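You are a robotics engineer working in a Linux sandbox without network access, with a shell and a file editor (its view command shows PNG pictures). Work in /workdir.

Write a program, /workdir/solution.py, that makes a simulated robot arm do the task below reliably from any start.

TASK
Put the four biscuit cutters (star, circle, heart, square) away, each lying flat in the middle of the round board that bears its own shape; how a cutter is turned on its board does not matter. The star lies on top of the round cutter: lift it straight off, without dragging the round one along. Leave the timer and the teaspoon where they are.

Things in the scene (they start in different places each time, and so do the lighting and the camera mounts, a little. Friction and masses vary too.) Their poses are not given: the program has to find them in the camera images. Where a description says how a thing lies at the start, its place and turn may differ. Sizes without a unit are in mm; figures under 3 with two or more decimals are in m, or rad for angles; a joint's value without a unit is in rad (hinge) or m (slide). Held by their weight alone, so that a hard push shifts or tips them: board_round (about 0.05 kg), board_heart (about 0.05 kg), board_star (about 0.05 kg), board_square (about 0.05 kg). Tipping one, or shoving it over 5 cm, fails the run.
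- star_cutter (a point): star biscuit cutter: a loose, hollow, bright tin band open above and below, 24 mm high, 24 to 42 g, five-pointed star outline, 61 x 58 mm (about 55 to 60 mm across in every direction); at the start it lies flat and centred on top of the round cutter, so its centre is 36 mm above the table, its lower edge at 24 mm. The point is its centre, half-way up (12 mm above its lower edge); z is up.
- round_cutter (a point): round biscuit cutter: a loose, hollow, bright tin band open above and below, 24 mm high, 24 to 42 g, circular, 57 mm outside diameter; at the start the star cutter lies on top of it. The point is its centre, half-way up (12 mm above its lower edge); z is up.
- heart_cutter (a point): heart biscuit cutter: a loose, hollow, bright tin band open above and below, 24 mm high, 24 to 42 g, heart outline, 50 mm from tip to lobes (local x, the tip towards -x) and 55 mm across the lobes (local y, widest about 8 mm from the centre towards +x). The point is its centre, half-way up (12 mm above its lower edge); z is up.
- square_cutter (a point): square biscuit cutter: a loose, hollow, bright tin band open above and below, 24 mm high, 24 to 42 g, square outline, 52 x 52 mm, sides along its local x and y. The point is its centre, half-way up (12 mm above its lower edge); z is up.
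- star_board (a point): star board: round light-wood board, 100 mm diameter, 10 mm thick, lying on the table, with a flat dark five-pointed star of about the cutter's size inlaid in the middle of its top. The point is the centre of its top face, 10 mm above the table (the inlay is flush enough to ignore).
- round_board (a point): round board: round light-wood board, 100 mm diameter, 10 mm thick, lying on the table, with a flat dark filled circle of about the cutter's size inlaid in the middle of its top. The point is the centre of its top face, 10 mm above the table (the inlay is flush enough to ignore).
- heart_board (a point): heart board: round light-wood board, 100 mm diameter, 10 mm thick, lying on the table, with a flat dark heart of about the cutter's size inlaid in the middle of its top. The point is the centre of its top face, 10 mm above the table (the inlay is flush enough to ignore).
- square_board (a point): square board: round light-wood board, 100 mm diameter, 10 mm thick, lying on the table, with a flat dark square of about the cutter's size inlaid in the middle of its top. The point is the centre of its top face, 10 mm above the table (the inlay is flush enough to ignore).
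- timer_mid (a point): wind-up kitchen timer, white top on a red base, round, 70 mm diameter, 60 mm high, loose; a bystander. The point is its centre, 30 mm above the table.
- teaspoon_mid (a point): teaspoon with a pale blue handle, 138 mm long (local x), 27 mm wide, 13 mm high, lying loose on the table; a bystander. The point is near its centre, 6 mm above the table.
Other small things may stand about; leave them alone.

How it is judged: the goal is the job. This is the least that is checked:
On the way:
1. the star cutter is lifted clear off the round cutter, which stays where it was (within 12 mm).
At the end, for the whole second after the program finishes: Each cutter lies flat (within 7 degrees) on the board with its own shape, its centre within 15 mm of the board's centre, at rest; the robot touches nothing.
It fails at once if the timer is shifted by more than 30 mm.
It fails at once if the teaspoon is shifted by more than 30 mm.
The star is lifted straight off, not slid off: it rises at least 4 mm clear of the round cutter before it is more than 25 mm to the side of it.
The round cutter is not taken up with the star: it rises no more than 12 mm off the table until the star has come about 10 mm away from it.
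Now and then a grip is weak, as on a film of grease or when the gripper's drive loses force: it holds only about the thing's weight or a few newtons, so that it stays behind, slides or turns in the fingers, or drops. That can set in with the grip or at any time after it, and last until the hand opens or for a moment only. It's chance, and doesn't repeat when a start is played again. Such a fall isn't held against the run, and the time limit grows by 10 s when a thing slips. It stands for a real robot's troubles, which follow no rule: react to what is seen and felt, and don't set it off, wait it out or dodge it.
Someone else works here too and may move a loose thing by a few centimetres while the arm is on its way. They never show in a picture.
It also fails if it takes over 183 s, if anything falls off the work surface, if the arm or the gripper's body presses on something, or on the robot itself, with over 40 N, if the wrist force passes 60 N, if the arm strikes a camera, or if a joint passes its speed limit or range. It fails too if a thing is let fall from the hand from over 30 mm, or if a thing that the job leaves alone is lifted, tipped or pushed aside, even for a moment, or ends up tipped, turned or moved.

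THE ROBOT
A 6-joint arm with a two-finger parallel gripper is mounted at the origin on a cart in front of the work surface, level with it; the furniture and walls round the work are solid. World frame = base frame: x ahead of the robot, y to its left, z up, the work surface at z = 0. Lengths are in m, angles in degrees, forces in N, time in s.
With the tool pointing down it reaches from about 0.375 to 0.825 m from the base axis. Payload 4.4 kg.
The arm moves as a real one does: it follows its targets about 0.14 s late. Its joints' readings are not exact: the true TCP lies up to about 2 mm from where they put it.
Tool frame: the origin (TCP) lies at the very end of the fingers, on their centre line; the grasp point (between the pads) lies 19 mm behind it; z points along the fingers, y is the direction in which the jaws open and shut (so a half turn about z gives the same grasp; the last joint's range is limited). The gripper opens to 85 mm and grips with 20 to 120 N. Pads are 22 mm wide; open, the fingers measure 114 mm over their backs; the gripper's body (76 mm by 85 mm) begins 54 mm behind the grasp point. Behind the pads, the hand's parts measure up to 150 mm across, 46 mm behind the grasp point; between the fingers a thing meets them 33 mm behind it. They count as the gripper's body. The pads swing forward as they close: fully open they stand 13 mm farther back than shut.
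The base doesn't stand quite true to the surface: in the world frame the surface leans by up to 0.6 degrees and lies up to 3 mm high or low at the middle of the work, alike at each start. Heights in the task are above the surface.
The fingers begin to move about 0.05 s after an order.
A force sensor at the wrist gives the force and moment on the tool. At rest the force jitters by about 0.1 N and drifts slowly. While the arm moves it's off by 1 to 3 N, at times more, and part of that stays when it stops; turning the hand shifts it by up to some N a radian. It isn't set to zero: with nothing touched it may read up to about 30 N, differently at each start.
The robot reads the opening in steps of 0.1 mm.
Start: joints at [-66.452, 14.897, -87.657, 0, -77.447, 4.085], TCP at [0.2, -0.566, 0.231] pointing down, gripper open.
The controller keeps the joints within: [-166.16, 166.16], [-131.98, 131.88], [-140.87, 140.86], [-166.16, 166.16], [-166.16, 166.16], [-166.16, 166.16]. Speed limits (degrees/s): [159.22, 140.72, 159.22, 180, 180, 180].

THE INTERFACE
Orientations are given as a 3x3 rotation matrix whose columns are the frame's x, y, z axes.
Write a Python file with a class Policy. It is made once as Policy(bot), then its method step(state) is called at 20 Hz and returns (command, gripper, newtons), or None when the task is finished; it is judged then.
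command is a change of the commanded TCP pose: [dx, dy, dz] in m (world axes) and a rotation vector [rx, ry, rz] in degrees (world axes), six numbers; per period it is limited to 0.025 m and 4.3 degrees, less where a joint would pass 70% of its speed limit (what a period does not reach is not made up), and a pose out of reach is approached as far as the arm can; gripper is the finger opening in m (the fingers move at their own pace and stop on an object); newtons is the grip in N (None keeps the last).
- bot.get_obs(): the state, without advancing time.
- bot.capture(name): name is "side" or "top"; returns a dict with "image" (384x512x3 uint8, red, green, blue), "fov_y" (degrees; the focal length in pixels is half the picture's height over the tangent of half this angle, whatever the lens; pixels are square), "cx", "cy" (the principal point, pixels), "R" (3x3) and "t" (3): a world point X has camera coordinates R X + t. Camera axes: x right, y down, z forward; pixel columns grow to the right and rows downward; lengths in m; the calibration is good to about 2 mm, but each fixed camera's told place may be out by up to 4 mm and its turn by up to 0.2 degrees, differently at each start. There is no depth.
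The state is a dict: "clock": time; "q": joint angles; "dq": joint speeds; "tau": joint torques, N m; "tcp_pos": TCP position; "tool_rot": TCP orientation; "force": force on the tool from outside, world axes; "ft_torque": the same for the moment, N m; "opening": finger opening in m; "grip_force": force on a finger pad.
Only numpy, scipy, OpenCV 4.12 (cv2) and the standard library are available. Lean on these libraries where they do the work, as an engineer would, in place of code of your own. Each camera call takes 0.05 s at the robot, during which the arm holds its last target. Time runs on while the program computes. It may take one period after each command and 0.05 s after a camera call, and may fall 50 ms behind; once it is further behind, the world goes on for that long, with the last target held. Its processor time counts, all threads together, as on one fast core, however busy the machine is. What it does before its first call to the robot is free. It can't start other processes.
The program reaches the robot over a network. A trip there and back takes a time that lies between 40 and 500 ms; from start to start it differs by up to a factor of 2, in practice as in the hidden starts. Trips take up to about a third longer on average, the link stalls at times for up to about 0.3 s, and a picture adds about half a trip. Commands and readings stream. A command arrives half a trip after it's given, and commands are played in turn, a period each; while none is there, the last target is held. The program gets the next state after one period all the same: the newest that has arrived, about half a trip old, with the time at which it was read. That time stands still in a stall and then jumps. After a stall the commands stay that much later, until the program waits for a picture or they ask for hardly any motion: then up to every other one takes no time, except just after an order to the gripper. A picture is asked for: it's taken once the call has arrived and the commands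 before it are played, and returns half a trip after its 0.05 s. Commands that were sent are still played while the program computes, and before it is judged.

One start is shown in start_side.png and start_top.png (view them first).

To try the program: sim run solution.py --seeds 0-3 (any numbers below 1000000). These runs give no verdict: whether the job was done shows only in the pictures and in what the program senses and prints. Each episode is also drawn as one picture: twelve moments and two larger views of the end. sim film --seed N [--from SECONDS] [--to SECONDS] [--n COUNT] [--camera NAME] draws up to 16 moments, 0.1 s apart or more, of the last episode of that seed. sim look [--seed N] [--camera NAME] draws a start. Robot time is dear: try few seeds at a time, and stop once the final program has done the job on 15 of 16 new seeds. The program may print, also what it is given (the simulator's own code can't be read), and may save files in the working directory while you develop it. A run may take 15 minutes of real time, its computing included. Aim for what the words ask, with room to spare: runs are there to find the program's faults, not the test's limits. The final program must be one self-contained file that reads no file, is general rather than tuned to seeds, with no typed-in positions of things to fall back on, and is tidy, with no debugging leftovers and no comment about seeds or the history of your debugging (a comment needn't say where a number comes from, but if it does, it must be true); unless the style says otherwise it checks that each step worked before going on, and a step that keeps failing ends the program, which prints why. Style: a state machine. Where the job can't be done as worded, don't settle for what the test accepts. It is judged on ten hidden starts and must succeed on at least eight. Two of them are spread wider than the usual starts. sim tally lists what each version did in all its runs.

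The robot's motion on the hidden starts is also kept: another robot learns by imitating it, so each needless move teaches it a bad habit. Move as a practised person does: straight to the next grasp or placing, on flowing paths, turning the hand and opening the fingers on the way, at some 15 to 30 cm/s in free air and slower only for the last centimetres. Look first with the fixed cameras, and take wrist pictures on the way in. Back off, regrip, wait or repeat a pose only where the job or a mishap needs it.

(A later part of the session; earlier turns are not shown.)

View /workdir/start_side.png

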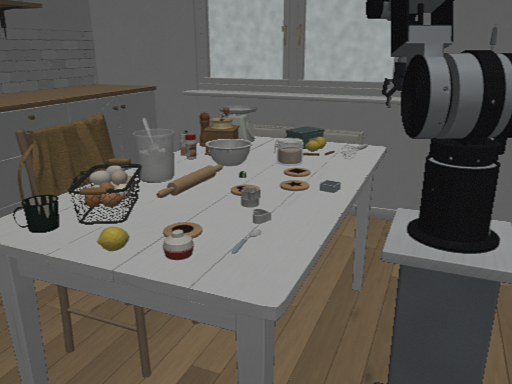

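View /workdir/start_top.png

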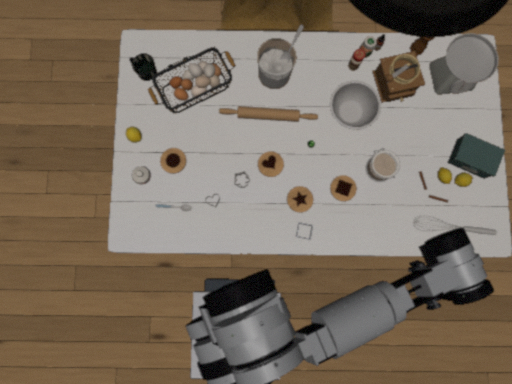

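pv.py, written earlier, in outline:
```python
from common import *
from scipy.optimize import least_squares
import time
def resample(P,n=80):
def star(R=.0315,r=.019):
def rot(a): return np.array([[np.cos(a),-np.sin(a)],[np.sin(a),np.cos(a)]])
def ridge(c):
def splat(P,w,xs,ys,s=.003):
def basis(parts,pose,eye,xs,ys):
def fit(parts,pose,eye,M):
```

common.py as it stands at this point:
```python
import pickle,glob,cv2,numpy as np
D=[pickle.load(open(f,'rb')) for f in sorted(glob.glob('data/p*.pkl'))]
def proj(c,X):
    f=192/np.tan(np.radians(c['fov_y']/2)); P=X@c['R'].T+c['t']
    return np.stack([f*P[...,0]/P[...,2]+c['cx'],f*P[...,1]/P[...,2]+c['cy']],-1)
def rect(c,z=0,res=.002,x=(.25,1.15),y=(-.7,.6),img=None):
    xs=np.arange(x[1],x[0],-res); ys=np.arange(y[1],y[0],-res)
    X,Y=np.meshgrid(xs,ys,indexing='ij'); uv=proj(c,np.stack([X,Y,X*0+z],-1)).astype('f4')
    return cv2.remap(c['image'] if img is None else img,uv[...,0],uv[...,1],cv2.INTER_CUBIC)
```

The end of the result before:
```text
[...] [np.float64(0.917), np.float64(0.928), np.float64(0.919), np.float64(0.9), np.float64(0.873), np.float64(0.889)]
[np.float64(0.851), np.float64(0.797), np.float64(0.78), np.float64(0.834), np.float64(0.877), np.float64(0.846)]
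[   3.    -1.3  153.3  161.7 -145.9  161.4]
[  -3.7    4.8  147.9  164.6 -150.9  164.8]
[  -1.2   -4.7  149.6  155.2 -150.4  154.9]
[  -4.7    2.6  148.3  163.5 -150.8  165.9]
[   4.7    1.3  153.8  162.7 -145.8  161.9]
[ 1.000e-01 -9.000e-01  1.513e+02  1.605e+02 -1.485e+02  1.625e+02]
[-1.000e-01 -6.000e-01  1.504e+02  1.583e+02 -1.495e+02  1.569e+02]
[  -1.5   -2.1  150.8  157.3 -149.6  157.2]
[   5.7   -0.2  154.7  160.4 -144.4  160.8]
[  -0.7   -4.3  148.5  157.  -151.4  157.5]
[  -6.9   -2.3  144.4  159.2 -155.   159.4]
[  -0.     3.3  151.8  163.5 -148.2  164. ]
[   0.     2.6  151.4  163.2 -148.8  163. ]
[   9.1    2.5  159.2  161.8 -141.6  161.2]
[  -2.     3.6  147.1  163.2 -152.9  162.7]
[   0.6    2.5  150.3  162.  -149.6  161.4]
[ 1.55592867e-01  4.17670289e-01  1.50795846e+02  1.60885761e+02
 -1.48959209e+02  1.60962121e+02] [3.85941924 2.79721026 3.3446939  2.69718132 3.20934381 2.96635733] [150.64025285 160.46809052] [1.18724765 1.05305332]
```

```bash
cd /workdir; cat > v.py <<'E'
from pv import *
poses=pickle.load(open('data/xposes.pkl','rb'))
im=[]
for d,p in zip(D,poses):
    M=ridge(d['top']);eye=-d['top']['R'].T@d['top']['t'];pose=p['stack']
    i=abs(xs-pose[0])<.05;j=abs(ys-pose[1])<.05; m=M[np.ix_(i,j)].ravel()
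    w=(np.hypot(xs[i][:,None]-pose[0],ys[j]-pose[1])<.045).ravel()
    def r(p):
        B=basis([(O['round']+p[3:]*1e-3-.01,0),(star(.0315,.0195),.024)],p[:3]*[1e-3,1e-3,.03],eye,xs[i],ys[j])[w]; c=np.linalg.lstsq(B,m[w],rcond=None)[0]; return B@c-m[w]
    s=least_squares(r,np.r_[pose/[1e-3,1e-3,.03],10,10],method='lm'); o=s.x[3:]-10
    print(np.round(s.x[:3]*[1,1,1.72]-pose*[1e3,1e3,57.3],1),round(np.hypot(*o),1),round(np.degrees(np.arctan2(o[1],o[0]))%72),np.round(rot(pose[2])@o,1),round(1-s.fun.var()/m[w].var(),3))
    c=d['side'];u=proj(c,np.r_[pose[:2],.024]).astype(int)
    im.append(cv2.resize(c['image'][u[1]-22:u[1]+22,u[0]-22:u[0]+22,::-1],None,fx=7,fy=7,interpolation=cv2.INTER_CUBIC))
cv2.imwrite('pics/a.png',np.vstack([np.hstack(im[k:k+4]) for k in (0,4,8,12)]))
E
OMP_NUM_THREADS=1 python3 v.py
```

View /workdir/pics/a.png

```text
[-1.   0.5 -0.8] 2.2 63 [ 2. -1.] 0.9
[-2.   0.8  1.1] 3.7 50 [ 3.5 -1.2] 0.901
[-1.4 -0.2  1. ] 2.9 33 [2.6 1.2] 0.914
[-0.8 -0.5 -0.6] 2.8 16 [2.6 1. ] 0.926
[-0.6  1.8  0.1] 3.2 5 [ 0.5 -3.1] 0.877
[-0.3  0.6 -0.3] 1.9 20 [ 0.4 -1.8] 0.91
[-1.   0.6 -0.3] 2.0 64 [ 1.6 -1.1] 0.883
[-1.1 -0.4 -0.4] 2.1 28 [2.  0.7] 0.908
[-0.8  0.4  0.3] 2.1 36 [ 1.6 -1.4] 0.889
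[-0.8 -0.1 -0.1] 1.5 36 [1.4 0.6] 0.897
[-0.2  1.6 -1.2] 3.4 72 [ 0.3 -3.4] 0.897
[-0.6 -0.1  0.1] 1.7 43 [1.5 0.7] 0.882
[-1.  -0.4  0.3] 2.1 7 [1.9 0.7] 0.893
[0.5 0.5 0.1] 1.6 68 [-1.1 -1.1] 0.896
[ 0.1 -1.   0.3] 1.9 50 [-0.   1.9] 0.92
[-1.2  0.7  0.7] 2.5 25 [ 1.9 -1.6] 0.911
```

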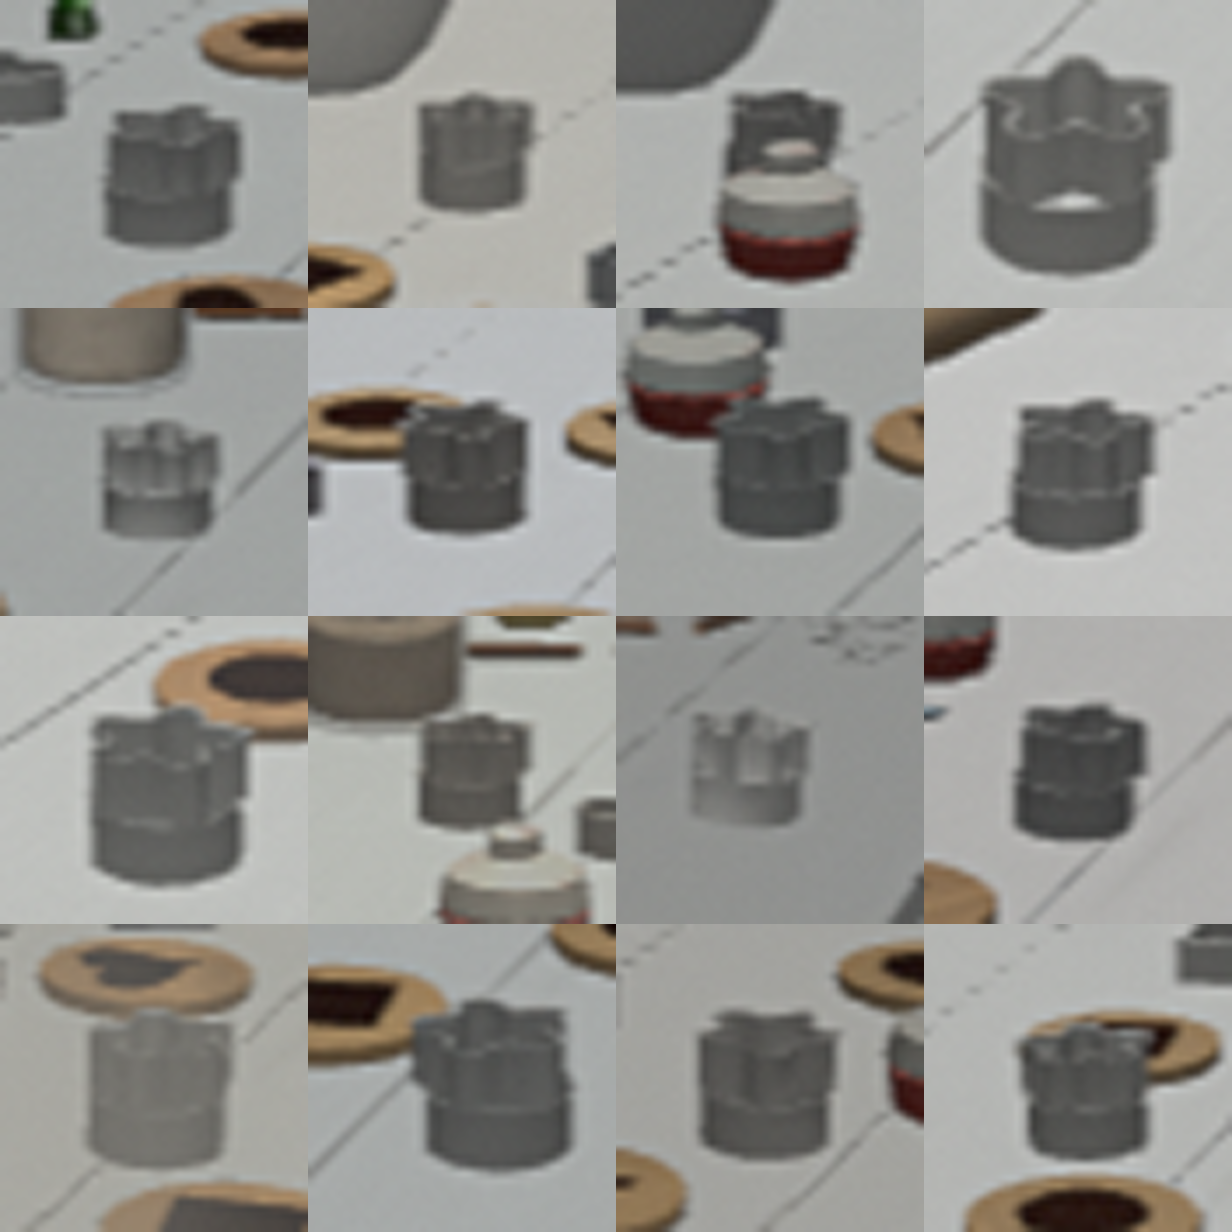

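```bash
cd /workdir; cat > v.py <<'E'
from pv import *
poses=pickle.load(open('data/xposes.pkl','rb'))
Ms=[ridge(d['top']) for d in D]
eyes=[-d['top']['R'].T@d['top']['t'] for d in D]
from scipy.ndimage import gaussian_filter1d
def sc(o):
  out=[]
  for p,eye,M in zip(poses,eyes,Ms):
    pose=p['stack'];i=abs(xs-pose[0])<.05;j=abs(ys-pose[1])<.05; m=M[np.ix_(i,j)].ravel()
    w=(np.hypot(xs[i][:,None]-pose[0],ys[j]-pose[1])<.045).ravel()
    def r(p):
        B=basis([(O['round']+p[3:]*1e-3-.01,0),(o,.024)],p[:3]*[1e-3,1e-3,.03],eye,xs[i],ys[j])[w]; c=np.linalg.lstsq(B,m[w],rcond=None)[0]; return B@c-m[w]
    s=least_squares(r,np.r_[pose/[1e-3,1e-3,.03],10,10],method='lm',ftol=1e-3);out.append(1-s.fun.var()/m[w].var())
  return round(np.mean(out),4),np.round(np.ptp(o,axis=0)*1e3,1)
th=np.linspace(0,2*np.pi,200,endpoint=False)
for a,b in [(.025,.005),(.0245,.006),(.0255,.0055),(.025,.0065)]: print(a,b,sc((a+b*np.cos(5*th))[:,None]*np.c_[np.cos(th),np.sin(th)]))
for R,r,s in [(.034,.018,2),(.034,.017,2),(.035,.017,2.5),(.033,.019,1.5),(.036,.017,3)]: print(R,r,s,sc(gaussian_filter1d(resample(star(R,r),200),s,axis=0,mode='wrap')))
E
OMP_NUM_THREADS=1 python3 v.py
```

```text
0.025 0.005 (np.float64(0.9141), array([55.5, 57.6]))
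0.0245 0.006 (np.float64(0.922), array([56.2, 58.5]))
0.0255 0.0055 (np.float64(0.8965), array([57.2, 59.5]))
0.025 0.0065 (np.float64(0.9054), array([58. , 60.4]))
0.034 0.018 2 (np.float64(0.899), array([58.8, 61.8]))
0.034 0.017 2 (np.float64(0.8899), array([58.6, 61.6]))
0.035 0.017 2.5 (np.float64(0.89), array([59.6, 62.6]))
0.033 0.019 1.5 (np.float64(0.9035), array([57.8, 60.8]))
0.036 0.017 3 (np.float64(0.8879), array([60.4, 63.5]))
```

```bash
cd /workdir; cat > solution.py <<'E'
"""Put four biscuit cutters on the boards that bear their shapes.

The top camera finds the things.  The arm hides them from it during the last
stretch, so the side camera checks from under the hand that the thing aimed at
is still in place and that the cutters put away lie on their boards.  Any doubt
is settled by a new look from the top.

Lengths are in m and angles in rad; heights are above the work surface.
"""
from dataclasses import dataclass

import cv2
import numpy as np
from scipy.optimize import least_squares, linear_sum_assignment

cv2.setNumThreads(1)

# ---------------------------------------------------------------- the cell
SHAPES = ("star", "round", "heart", "square")
CUTTER_HEIGHT = 0.024
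WALL = 0.002
BOARD_RADIUS = 0.050
BOARD_HEIGHT = 0.010
CART_CORNER = np.array([0.150, 0.160])  # front left corner of the robot's mounting plate
REACH = (0.385, 0.825)

# ---------------------------------------------------------------- the motion
PERIOD = 0.05
SPEED = 0.28
TURN_SPEED = np.radians(70)
TRAVEL_HEIGHT = 0.085   # of the TCP: a held cutter clears the timer
GRASP_HEIGHT = 0.003    # of the TCP over a cutter's lower edge
RELEASE_GAP = 0.002
GRIP_FORCE = 20
FULL_OPENING = 0.085
PAD_WIDTH = 0.022
CONTACT_FORCE = 7

# ---------------------------------------------------------------- the checks
PLACED_WITHIN = 0.010
MAX_TRIES = 5           # grasps of one cutter
MAX_LOOKS = 4           # looks in a row without a grasp or a placing
TIME_LIMIT = 175


def surface_z(xy):
    """World z of the work surface, from touching it with the fingers."""
    return -0.0004 - 0.0017 * (xy[0] - 0.55) - 0.0045 * xy[1]


def above(xy, height):
    return np.array([xy[0], xy[1], surface_z(xy) + height])


def rotation(angle):
    c, s = np.cos(angle), np.sin(angle)
    return np.array([[c, -s], [s, c]])


def direction(angle):
    return np.stack([np.cos(angle), np.sin(angle)], -1)


def distance(a, b):
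    return float(np.linalg.norm(np.subtract(a, b)))


# ================================================================ shapes
def evenly_spaced(polygon, count=80):
    closed = np.vstack([polygon, polygon[:1]])
    arc = np.r_[0, np.cumsum(np.linalg.norm(np.diff(closed, axis=0), axis=1))]
    at = np.arange(count) / count * arc[-1]
    return np.c_[np.interp(at, arc, closed[:, 0]), np.interp(at, arc, closed[:, 1])]


def make_outlines():
    """The middle line of each cutter's band, about the cutter's centre."""
    t = np.linspace(0, 2 * np.pi, 200, endpoint=False)
    heart_x = 13 * np.cos(t) - 5 * np.cos(2 * t) - 2 * np.cos(3 * t) - np.cos(4 * t)
    outlines = {
        "star": (0.0245 + 0.006 * np.cos(5 * t))[:, None] * direction(t),
        "round": 0.0275 * direction(t),
        "heart": 0.00167 * np.c_[heart_x + 0.8, 16 * np.sin(t) ** 3],
        "square": 0.025 * np.array([[1, 1], [-1, 1], [-1, -1], [1, -1]]),
    }
    return {shape: evenly_spaced(points) for shape, points in outlines.items()}


OUTLINE = make_outlines()
TURNS = {shape: np.radians(np.arange(0, period, 12))
         for shape, period in zip(SHAPES, (72, 1, 360, 90))}

# Ways to hold each cutter: (jaw direction, shift along the pads), in its frame.
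HOLDS = {
    "star": [(np.radians(a), 0.0) for a in range(0, 360, 72)],
    "round": [(np.radians(a), 0.0) for a in range(0, 180, 10)],
    "heart": [(np.pi / 2, -0.005), (0.0, 0.0)],
    "square": [(0.0, 0.0), (np.pi / 2, 0.0)],
}


@dataclass
class Thing:
    """A cutter or a board as last seen."""
    xy: np.ndarray
    outline: np.ndarray
    height: float
    yaw: float = 0.0
    base: float = 0.0         # height of its lower edge
    reference: object = None  # a SideView that shows it lying there

    def points(self):
        """Its lower and upper edge in the world."""
        rim = self.outline @ rotation(self.yaw).T + self.xy
        z = surface_z(self.xy) + self.base
        return np.vstack([np.c_[rim, np.full(len(rim), z + h)] for h in (0, self.height)])


def make_cutter(shape, xy, yaw=0.0, base=0.0):
    return Thing(np.array(xy), OUTLINE[shape], CUTTER_HEIGHT, yaw, base)


def make_board(xy):
    return Thing(np.array(xy), BOARD_RADIUS * direction(np.arange(32) * np.pi / 16), BOARD_HEIGHT)


# ================================================================ vision
class Picture:
    """A picture with its camera; shift is the error in the camera's told place."""

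    def __init__(self, shot, shift):
        self.image = shot["image"].astype(np.float32)
        self.focal = self.image.shape[0] / 2 / np.tan(np.radians(shot["fov_y"]) / 2)
        self.principal = np.array([shot["cx"], shot["cy"]])
        self.R = np.asarray(shot["R"])
        self.eye = -self.R.T @ np.asarray(shot["t"]) + shift

    def project(self, points):
        local = (points - self.eye) @ self.R.T
        return self.focal * local[..., :2] / local[..., 2:] + self.principal

    def resample(self, points):
        uv = self.project(points).astype(np.float32)
        return cv2.remap(self.image, uv[..., 0], uv[..., 1], cv2.INTER_CUBIC)


def grid_points(xs, ys, z=surface_z):
    x, y = np.meshgrid(xs, ys, indexing="ij")
    return np.dstack([x, y, z((x, y))])


def woodiness(image):
    return (image[..., 0] - image[..., 2]) / (image[..., 0] + image[..., 2] + 20)


def top_camera_shift(shot):
    """Error in the top camera's place, from where it shows the mounting plate's corner."""
    offsets = np.arange(-0.04, 0.02, 0.001)
    patch = Picture(shot, 0).resample(
        grid_points(CART_CORNER[0] + offsets, CART_CORNER[1] + offsets, lambda xy: 0 * xy[0]))
    pale = patch[..., 2] - 0.5 * patch[..., 0]

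    def edge(profile):
        fall = -np.gradient(profile) * (offsets > -0.018)
        weight = np.clip(fall - 0.3 * fall.max(), 0, None)
        weight *= abs(offsets - offsets[fall.argmax()]) < 0.008
        return weight @ offsets / (weight.sum() + 1e-9)

    left = edge(pale[:25].mean(0))
    front = edge(pale[:, (offsets < left - 0.006) & (offsets > left - 0.026)].mean(1))
    return -np.array([front, left, 0]) if np.hypot(front, left) < 0.016 else np.zeros(3)


CELL = 0.002
MAP_X = np.arange(0.24, 0.87, CELL)
MAP_Y = np.arange(-0.62, 0.62, CELL)
MAP_POINTS = grid_points(MAP_X, MAP_Y)
MAP_XY = MAP_POINTS[..., :2]
MAP_RADIUS = np.linalg.norm(MAP_XY, axis=2)


def cell_of(xy):
    index = np.rint((np.asarray(xy) - MAP_XY[0, 0]) / CELL).astype(int)
    return tuple(np.clip(index, 0, np.array(MAP_RADIUS.shape) - 1).T)


def window(xy, radius):
    return (slice(*np.searchsorted(MAP_X, [xy[0] - radius, xy[0] + radius])),
            slice(*np.searchsorted(MAP_Y, [xy[1] - radius, xy[1] + radius])))


def blurred_dots(points, weights, xs, ys, blur=0.003):
    """Weighted points as the top camera's blur spreads them over a grid."""
    along_x = np.exp(-0.5 * ((xs[:, None] - points[:, 0]) / blur) ** 2)
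    along_y = np.exp(-0.5 * ((ys[:, None] - points[:, 1]) / blur) ** 2)
    return (along_x * weights[..., None, :]) @ along_y.T


def make_templates():
    """Per shape and turn: the band as seen from above, and the filled inlay."""
    axis = np.arange(-20, 21) * CELL
    bands, inlays = {}, {}
    for shape in SHAPES:
        bands[shape], inlays[shape] = [], []
        for turn in TURNS[shape]:
            rim = OUTLINE[shape] @ rotation(turn).T
            bands[shape].append(blurred_dots(rim, np.ones(len(rim)), axis, axis).astype(np.float32))
            filled = np.zeros((33, 33), np.float32)
            cv2.fillPoly(filled, [np.rint((rim[:, ::-1] / CELL + 16) * 16).astype(np.int32)], 1, shift=4)
            inlays[shape].append(cv2.GaussianBlur(filled, (0, 0), 1.5))
    bands["stack"] = [band + bands["round"][0] for band in bands["star"]]
    return bands, inlays


BANDS, INLAYS = make_templates()


class TopView(Picture):
    """A top picture, laid out as a map of the work surface."""

    def __init__(self, shot, shift):
        super().__init__(shot, shift)
        self.map = cv2.GaussianBlur(self.resample(MAP_POINTS), (0, 0), 0.8)
        self.grey = self.map.mean(2)
        # Thin dark lines; the table's long seams stay in the background.
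        background = cv2.morphologyEx(self.grey, cv2.MORPH_CLOSE, np.ones((1, 41), np.uint8))
        self.lines = 1 - (self.grey + 1) / (background + 1)

    def apparent(self, xy, height):
        """Where a raised point lies on the map; a negative height undoes this."""
        return xy + (xy - self.eye[:2]) * height / self.eye[2]

    def find_boards(self):
        """Centres of the wooden discs that are in full view."""
        radius = np.hypot(*np.mgrid[-30:31, -30:31]) * CELL
        inner = (radius > 0.040) & (radius < 0.047)
        outer = (radius > 0.053) & (radius < 0.060)
        kernel = (inner / inner.sum() - outer / outer.sum()).astype(np.float32)
        wood = np.clip((woodiness(self.map) - 0.06) / 0.12, 0, 1)
        score = cv2.filter2D(wood, -1, kernel) * (MAP_RADIUS < REACH[1] + 0.04)
        centres = []
        while score.max() > 0.65:
            rough = MAP_XY[np.unravel_index(score.argmax(), score.shape)]
            score[window(rough, 0.06)] = 0
            centres.append(self.apparent(self._fit_disc(rough), -0.8 * BOARD_HEIGHT))
        return centres

    def _fit_disc(self, rough):
        radii = np.arange(0.042, 0.059, 0.001)
        rays = direction(np.arange(48) * np.pi / 24)
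        xy = rough + rays[:, None] * radii[:, None]
        colour = self.resample(np.dstack([xy, np.full(xy.shape[:2], surface_z(rough))]))
        rise = np.gradient(cv2.blur(colour[..., 2] - colour[..., 0], (3, 1)), axis=1)
        rim = rough + rays * radii[rise.argmax(1), None]
        return least_squares(lambda c: np.linalg.norm(rim - c, axis=1) - BOARD_RADIUS,
                             rough, loss="cauchy", f_scale=0.0015).x

    def name_boards(self, centres):
        """Give each shape the board whose inlay looks most like it."""
        fits = np.zeros((len(SHAPES), len(centres)))
        for j, centre in enumerate(centres):
            area = window(self.apparent(centre, BOARD_HEIGHT), 0.041)
            on_board = np.linalg.norm(MAP_XY[area] - self.apparent(centre, BOARD_HEIGHT), axis=2) < 0.043
            red = self.map[area][..., 0]
            dark = np.where(on_board, np.percentile(red[on_board], 80) - red, 0).astype(np.float32)
            for i, shape in enumerate(SHAPES):
                fits[i, j] = max(cv2.matchTemplate(dark, inlay, cv2.TM_CCOEFF_NORMED).max()
                                 for inlay in INLAYS[shape])
        self.fits = fits
        return {SHAPES[i]: centres[j] for i, j in zip(*linear_sum_assignment(-fits))}

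    def find_cutter(self, kind, near=None, radius=0.07):
        """Search for a shape, or for the "stack" of star and round; {shape: Thing} or {}."""
        area = np.s_[:, :] if near is None else window(near, radius + 0.04)
        scores = np.array([cv2.matchTemplate(self.lines[area], band, cv2.TM_CCOEFF_NORMED)
                           for band in BANDS[kind]])
        best = scores.max(0) * (MAP_RADIUS[area][20:-20, 20:-20] < REACH[1] + 0.04)
        for _ in range(3):
            peak = i, j = np.unravel_index(best.argmax(), best.shape)
            if best[peak] < 0.5:
                break
            best[max(i - 10, 0):i + 10, max(j - 10, 0):j + 10] = 0
            xy = self.apparent(MAP_XY[area][i + 20, j + 20], -CUTTER_HEIGHT / 2)
            yaw = TURNS["star" if kind == "stack" else kind][scores[:, i, j].argmax()]
            if kind == "stack":
                cutters = {"star": make_cutter("star", xy, yaw, CUTTER_HEIGHT),
                           "round": make_cutter("round", xy)}
            else:
                cutters = {kind: make_cutter(kind, xy, yaw)}
            self.quality = self._fit_bands(list(cutters.values()))
            if self.quality > 0.72:
                return cutters
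        return {}

    def _band_images(self, cutter, pose, xs, ys):
        """Images of the rim and of the wall's shading, whose mix is the cutter's look."""
        rim = cutter.outline @ rotation(pose[2]).T
        normal = (np.roll(rim, 1, 0) - np.roll(rim, -1, 0))[:, ::-1] * [1, -1]
        normal /= np.linalg.norm(normal, axis=1, keepdims=True) + 1e-9
        rim = rim + pose[:2]
        facing = np.sum(normal * (rim - self.eye[:2]), axis=1)
        shading = np.array([abs(facing), *(facing * normal.T)])
        wall = sum(blurred_dots(self.apparent(rim, cutter.base + h * CUTTER_HEIGHT), shading, xs, ys)
                   for h in (0.21, 0.79))
        top = blurred_dots(self.apparent(rim, cutter.base + CUTTER_HEIGHT), np.ones(len(rim)), xs, ys)
        return [top, *wall]

    def _fit_bands(self, cutters):
        """Refine the cutters' poses in place; returns the share of the pattern explained."""
        centre = self.apparent(cutters[0].xy, CUTTER_HEIGHT / 2)
        area = window(centre, 0.044)
        xs, ys = MAP_X[area[0]], MAP_Y[area[1]]
        used = np.linalg.norm(MAP_XY[area] - centre, axis=2) < 0.043
        seen = self.lines[area][used]
        start = np.array([[*cutter.xy, cutter.yaw] for cutter in cutters])
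        unit = np.array([0.001, 0.001, 0.04])

        def misfit(change):
            poses = start + change.reshape(-1, 3) * unit
            images = [image[used] for cutter, pose in zip(cutters, poses)
                      for image in self._band_images(cutter, pose, xs, ys)]
            basis = np.array(images + [np.ones(len(seen))]).T
            mix = np.linalg.solve(basis.T @ basis + 1e-6 * np.eye(basis.shape[1]), basis.T @ seen)
            return np.r_[basis @ mix - seen, 0.003 * change]

        fit = least_squares(misfit, np.zeros(start.size), method="lm", x_scale=1.0, ftol=3e-3)
        for cutter, pose in zip(cutters, start + fit.x.reshape(-1, 3) * unit):
            cutter.xy, cutter.yaw = pose[:2], pose[2]
        return 1 - np.mean(fit.fun ** 2) / (seen.var() + 1e-9)

    def clutter(self, known):
        """Map of what stands on the surface, the known things left out."""
        table = cv2.morphologyEx(self.grey, cv2.MORPH_CLOSE, np.ones((71, 71), np.uint8))
        marked = (self.lines > 0.09) | (self.grey < 0.7 * table) | (abs(woodiness(self.map)) > 0.15)
        for thing in known:
            centre = self.apparent(thing.xy, thing.base + thing.height / 2)
            area = window(centre, 0.07)
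            size = np.linalg.norm(thing.outline, axis=1).max() + 0.011
            marked[area] &= np.linalg.norm(MAP_XY[area] - centre, axis=2) > size
        _, labels, stats, _ = cv2.connectedComponentsWithStats(marked.astype(np.uint8))
        return marked & (stats[:, cv2.CC_STAT_HEIGHT] > 4)[labels]


class SideView(Picture):
    pass


# ================================================================ paths
def eased(length, speed, ramp):
    """Share of a move done after each period: smooth ramps around a steady speed."""
    ramp_steps = round(ramp / PERIOD)
    steady_steps = max(int(np.ceil(length / speed / PERIOD)), ramp_steps)
    pace = np.convolve(np.ones(steady_steps), np.hanning(ramp_steps + 2)[1:-1])
    return np.cumsum(pace) / pace.sum()


def delayed(shares, delay, length):
    return np.pad(shares, (delay, length - delay - len(shares)), constant_values=(0, 1))


def travel_path(start, goal):
    """Poses (x, y, z, yaw) that rise to the goal's height and flow on to the goal."""
    climb = goal[2] - start[2]
    way = max(distance(start[:2], goal[:2]), abs(goal[3] - start[3]) * SPEED / TURN_SPEED)
    across = eased(way, SPEED, 0.45)
    if climb > 0.01:
        rise = eased(climb, 0.2, 0.3)
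        delay = int(np.searchsorted(rise, 0.6))
        length = max(len(rise), delay + len(across))
        rise, across = delayed(rise, 0, length), delayed(across, delay, length)
    else:
        rise = across ** 2
    path = start + np.c_[across, across, rise, across] * (goal - start)
    # Bow the path outwards where it would cut too close to the base.
    radius = np.linalg.norm(path[:, :2], axis=1)
    bow = 4 * across * (1 - across)
    inner = bow > 0.2
    push = np.max((REACH[0] - radius[inner]) / bow[inner], initial=0)
    path[:, :2] *= (1 + push * bow / radius)[:, None]
    return path


def descent_path(start, goal, last_speed):
    """Poses that line up over the goal early and cover the last centimetres slowly."""
    drop = start[2] - goal[2]
    left, speed, heights = drop, 0.0, []
    while left > 0:
        speed = min(speed + 0.05, 0.18, last_speed + 5 * max(left - 0.012, 0), 0.015 + 10 * left)
        left = max(left - speed * PERIOD, 0)
        heights.append(left)
    down = 1 - np.array(heights) / drop
    across = np.sin(np.clip(down / 0.6, 0, 1) * np.pi / 2) ** 2
    return start + np.c_[across, across, down, across] * (goal - start)


# ================================================================ the state machine
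@dataclass
class Grasp:
    shape: str
    yaw: float          # of the hand
    offset: np.ndarray  # from the cutter's centre to the TCP, in the hand's axes
    turn: float         # of the cutter relative to the hand
    width: float

    def hand_xy(self, centre, yaw):
        return centre + rotation(yaw) @ self.offset


class Policy:
    """Each state is a generator that yields commands and returns the next state."""

    def __init__(self, bot):
        self.bot = bot
        self.obs = None
        self.pose = None            # commanded x, y, z, yaw
        self.opening = FULL_OPENING
        self.boards, self.cutters = {}, {}
        self.placed = set()
        self.grasp = None
        self.state = self.start()

    def step(self, state):
        self.obs = state
        while self.state is not None:
            try:
                return next(self.state), self.opening, GRIP_FORCE
            except StopIteration as done:
                self.state = done.value() if done.value else None
        return None

    # ------------------------------------------------------------ states
    def start(self):
        x_axis = self.obs["tool_rot"][:, 0]
        self.pose = np.r_[self.obs["tcp_pos"], np.arctan2(x_axis[1], x_axis[0])]
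        shot = self.bot.capture("top")
        self.bot.capture("side")
        self.top_shift = top_camera_shift(shot)
        view = TopView(shot, self.top_shift)
        self.boards = {s: make_board(xy) for s, xy in view.name_boards(view.find_boards()).items()}
        for kind in ("stack", "heart", "square"):
            self.cutters.update(view.find_cutter(kind))
        self.clutter = view.clutter([*self.boards.values(), *self.cutters.values()])
        return self.approach
        yield

    def approach(self):
        todo = [s for s in SHAPES if s not in self.placed and (s != "round" or "star" in self.placed)]
        if not todo:
            yield from self.follow(travel_path(self.pose, np.r_[above(self.pose, TRAVEL_HEIGHT), self.pose[3]]))
            self.bot.capture("side")
            yield from self.follow(travel_path(self.pose, np.r_[0.25, -0.45, 0.2, self.pose[3]]))
            self.bot.capture("top")
            return None
        shape = min(todo, key=lambda s: distance(self.cutters[s].xy, self.pose[:2]))
        self.grasp = grasp = self.plan_grasp(shape)
        cutter = self.cutters[shape]
        xy = grasp.hand_xy(cutter.xy, grasp.yaw)
        yield from self.follow(travel_path(self.pose, np.r_[above(xy, TRAVEL_HEIGHT), grasp.yaw]))
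        self.opening = min(grasp.width + 0.026, FULL_OPENING)
        self.bot.capture("side")
        yield from self.follow(descent_path(self.pose, np.r_[above(xy, cutter.base + GRASP_HEIGHT), grasp.yaw], 0.06))
        yield from self.hold(2)
        self.opening = 0
        for _ in range(30):
            yield from self.hold(1)
            if self.obs["grip_force"] > 10:
                break
        print(shape, round(self.obs["clock"], 1), "width", round(grasp.width, 4), self.obs["opening"], self.obs["grip_force"])
        xy = grasp.hand_xy(self.boards[shape].xy, grasp.yaw)
        yield from self.follow(travel_path(self.pose, np.r_[above(xy, TRAVEL_HEIGHT), grasp.yaw]))
        self.bot.capture("side")
        yield from self.follow(descent_path(self.pose, np.r_[above(xy, BOARD_HEIGHT + RELEASE_GAP + GRASP_HEIGHT), grasp.yaw], 0.04))
        yield from self.hold(2)
        print("   release", self.obs["opening"], self.obs["grip_force"])
        self.opening = grasp.width + 0.02
        yield from self.hold(1)
        self.bot.capture("top")
        self.placed.add(shape)
        self.cutters[shape] = make_cutter(shape, self.boards[shape].xy, grasp.yaw + grasp.turn, BOARD_HEIGHT)
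        return self.approach

    # ------------------------------------------------------------ planning
    def plan_grasp(self, shape):
        """The hold that leaves the fingers room and turns the hand least."""
        cutter = self.cutters[shape]
        options = []
        for jaw, shift in HOLDS[shape]:
            in_hand = OUTLINE[shape] @ rotation(np.pi / 2 - jaw).T
            between = in_hand[abs(in_hand[:, 0] + shift) <= PAD_WIDTH / 2 + WALL / 2, 1]
            offset = np.array([-shift, (between.max() + between.min()) / 2])
            for half_turns in range(-4, 4):
                yaw = cutter.yaw + jaw - np.pi / 2 + half_turns * np.pi
                grasp = Grasp(shape, yaw, offset * (-1) ** half_turns, cutter.yaw - yaw, np.ptp(between) + WALL)
                options.append((self.pose_cost(grasp.hand_xy(cutter.xy, yaw), yaw, shape), grasp))
        return min(options, key=lambda option: option[0])[1]

    def pose_cost(self, xy, yaw, shape):
        """How ill a hand pose suits: wrist range, room round the fingers, turning."""
        if abs(np.arctan2(xy[1], xy[0]) - yaw) > np.radians(145):
            return np.inf
        fingers = xy + np.outer([-0.07, -0.045, 0.045, 0.07], direction(yaw + np.pi / 2))
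        others = [cutter.points()[:, :2] for name, cutter in self.cutters.items()
                  if name != shape and distance(cutter.xy, xy) > 0.02]
        obstacles = np.vstack([MAP_XY[self.clutter], *others])
        room = np.linalg.norm(obstacles[:, None] - fingers, axis=2).min()
        return abs(yaw - self.pose[3]) + 150 * max(0.04 - room, 0)

    # ------------------------------------------------------------ commands
    def follow(self, path):
        for pose in path:
            change, self.pose = pose - self.pose, pose
            yield [*change[:3], 0, 0, np.degrees(change[3])]

    def hold(self, periods):
        yield from self.follow([self.pose] * periods)
E
cat > devtail.py <<'E'


import pickle as _pk, os as _os
_Base=Policy
class _Bot:
    def __init__(s,b,o): s.b=b; s.o=o
    def capture(s,n):
        c=s.b.capture(n); s.o.pics.append((n,s.b.get_obs()['clock'],c,s.o.pose.copy())); s.o.dirty=True; return c
    def get_obs(s): return s.b.get_obs()
class Policy(_Base):
    def __init__(s,bot):
        s.pics=[];s.log=[];s.dirty=False;s.saved=0;s.nlog=0
        super().__init__(_Bot(bot,s))
    def step(s,st):
        r=super().step(st)
        s.log.append((st,s.pose.copy(),s.opening,getattr(s.state,'__name__','')))
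        if s.dirty or r is None or len(s.log)-s.nlog>10:
            if s.saved==0:
                s.fn='data/r%d.pkl'%abs(int(s.pics[0][2]['t'][0]*1e6)); print('log',s.fn); open(s.fn,'wb').close()
            with open(s.fn,'ab') as f: _pk.dump((s.pics[s.saved:],s.log[s.nlog:]),f)
            s.saved=len(s.pics);s.nlog=len(s.log);s.dirty=False
        return r
E
cat >> common.py <<'E'
def load(n):
    P,L=[],[]
    with open('data/r%s.pkl'%n,'rb') as f:
        while True:
            try: p,l=pickle.load(f)
            except EOFError: return P,L
            P+=p;L+=l
E
cat > t1.py <<'E'
from common import *
import solution as S,time
ims=[]
for d in D:
    t=time.process_time(); sh=S.top_camera_shift(d['top']); v=S.TopView(d['top'],sh); t1=time.process_time()
    cs=v.find_boards(); B=v.name_boards(cs); t2=time.process_time(); C={};q=[]
    for k in('stack','heart','square'): C.update(v.find_cutter(k)); q.append(round(v.quality,2))
    t3=time.process_time()
    cl=v.clutter([S.make_board(b) for b in B.values()]+list(C.values())); t4=time.process_time()
    f=np.sort(v.fits,0)
    print(np.round(sh*1e3,1),len(cs),len(C),np.round(f[-1],2),np.round(f[-1]-f[-2],2),q,np.round(np.diff([t,t1,t2,t3,t4]),3))
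    m=np.clip(v.map,0,255).astype('u1')[...,::-1].copy(); m[cl]=(255,0,255)
    for s,b in B.items(): cv2.putText(m,s[:2],tuple(map(int,S.cell_of(b)[::-1])),0,.5,(0,255,0),1,8,True)
    for c in C.values(): m[S.cell_of(c.points()[:80,:2])]=(0,0,255)
    ims.append(m[::-1])
cv2.imwrite('pics/a.png',np.vstack([np.hstack(ims[k:k+3]) for k in (0,3,6,9)]))
E
OMP_NUM_THREADS=1 python3 t1.py
```

View /workdir/pics/a.png

```text
[-3.4 -1.7 -0. ] 4 4 [0.97 0.91 0.97 0.98] [0.02 0.03 0.15 0.07] [np.float64(0.93), np.float64(0.94), np.float64(0.94)] [0.018 0.06  0.149 0.004]
[ 2.  -4.6 -0. ] 4 4 [0.98 0.89 0.99 0.97] [0.07 0.04 0.16 0.04] [np.float64(0.94), np.float64(0.97), np.float64(0.95)] [0.013 0.055 0.133 0.004]
[ 0.4  4.8 -0. ] 4 4 [0.98 0.9  0.98 0.99] [0.06 0.04 0.17 0.07] [np.float64(0.94), np.float64(0.94), np.float64(0.94)] [0.013 0.055 0.13  0.004]
[ 1.7 -3.6 -0. ] 4 4 [0.98 0.98 0.9  0.99] [0.05 0.03 0.03 0.16] [np.float64(0.94), np.float64(0.81), np.float64(0.94)] [0.013 0.057 0.129 0.004]
[-3.7 -2.6 -0. ] 4 4 [0.98 0.98 0.9  0.97] [0.07 0.16 0.05 0.05] [np.float64(0.91), np.float64(0.91), np.float64(0.94)] [0.013 0.055 0.133 0.004]
[-1.3 -0.5 -0. ] 4 4 [0.98 0.98 0.9  0.99] [0.16 0.04 0.04 0.07] [np.float64(0.92), np.float64(0.91), np.float64(0.95)] [0.013 0.056 0.134 0.004]
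[-0.5  1.6 -0. ] 4 4 [0.91 0.97 0.99 0.99] [0.06 0.12 0.08 0.05] [np.float64(0.91), np.float64(0.93), np.float64(0.95)] [0.013 0.056 0.125 0.004]
[-0.8  2.6 -0. ] 4 4 [0.99 0.99 0.89 0.98] [0.15 0.03 0.03 0.07] [np.float64(0.93), np.float64(0.94), np.float64(0.93)] [0.013 0.055 0.125 0.004]
[-4.7 -0.2 -0. ] 4 4 [0.98 0.91 0.99 0.98] [0.06 0.05 0.07 0.17] [np.float64(0.92), np.float64(0.94), np.float64(0.94)] [0.013 0.056 0.126 0.004]
[ 1.5  3.  -0. ] 4 4 [0.98 0.98 0.98 0.9 ] [0.08 0.15 0.07 0.03] [np.float64(0.93), np.float64(0.94), np.float64(0.94)] [0.013 0.056 0.131 0.004]
[ 5.6  0.6 -0. ] 4 4 [0.99 0.89 0.98 0.98] [0.17 0.05 0.05 0.07] [np.float64(0.93), np.float64(0.92), np.float64(0.97)] [0.014 0.057 0.129 0.004]
[-1.8 -3.4 -0. ] 4 4 [0.99 0.98 0.9  0.98] [0.07 0.04 0.04 0.15] [np.float64(0.89), np.float64(0.95), np.float64(0.95)] [0.013 0.056 0.135 0.004]
[-1.4 -3.2 -0. ] 4 4 [0.98 0.89 0.98 0.98] [0.06 0.05 0.16 0.07] [np.float64(0.91), np.float64(0.94), np.float64(0.95)] [0.013 0.057 0.138 0.004]
[-9.2 -1.9 -0. ] 4 4 [0.99 0.97 0.91 0.99] [0.14 0.06 0.05 0.07] [np.float64(0.93), np.float64(0.95), np.float64(0.93)] [0.013 0.055 0.131 0.004]
[ 2.9 -3.2 -0. ] 4 4 [0.98 0.98 0.9  0.98] [0.04 0.16 0.04 0.07] [np.float64(0.95), np.float64(0.93), np.float64(0.93)] [0.013 0.057 0.128 0.004]
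[-0.4 -2.2 -0. ] 4 4 [0.98 0.99 0.92 0.97] [0.15 0.07 0.04 0.05] [np.float64(0.93), np.float64(0.96), np.float64(0.96)] [0.013 0.054 0.131 0.004]
```

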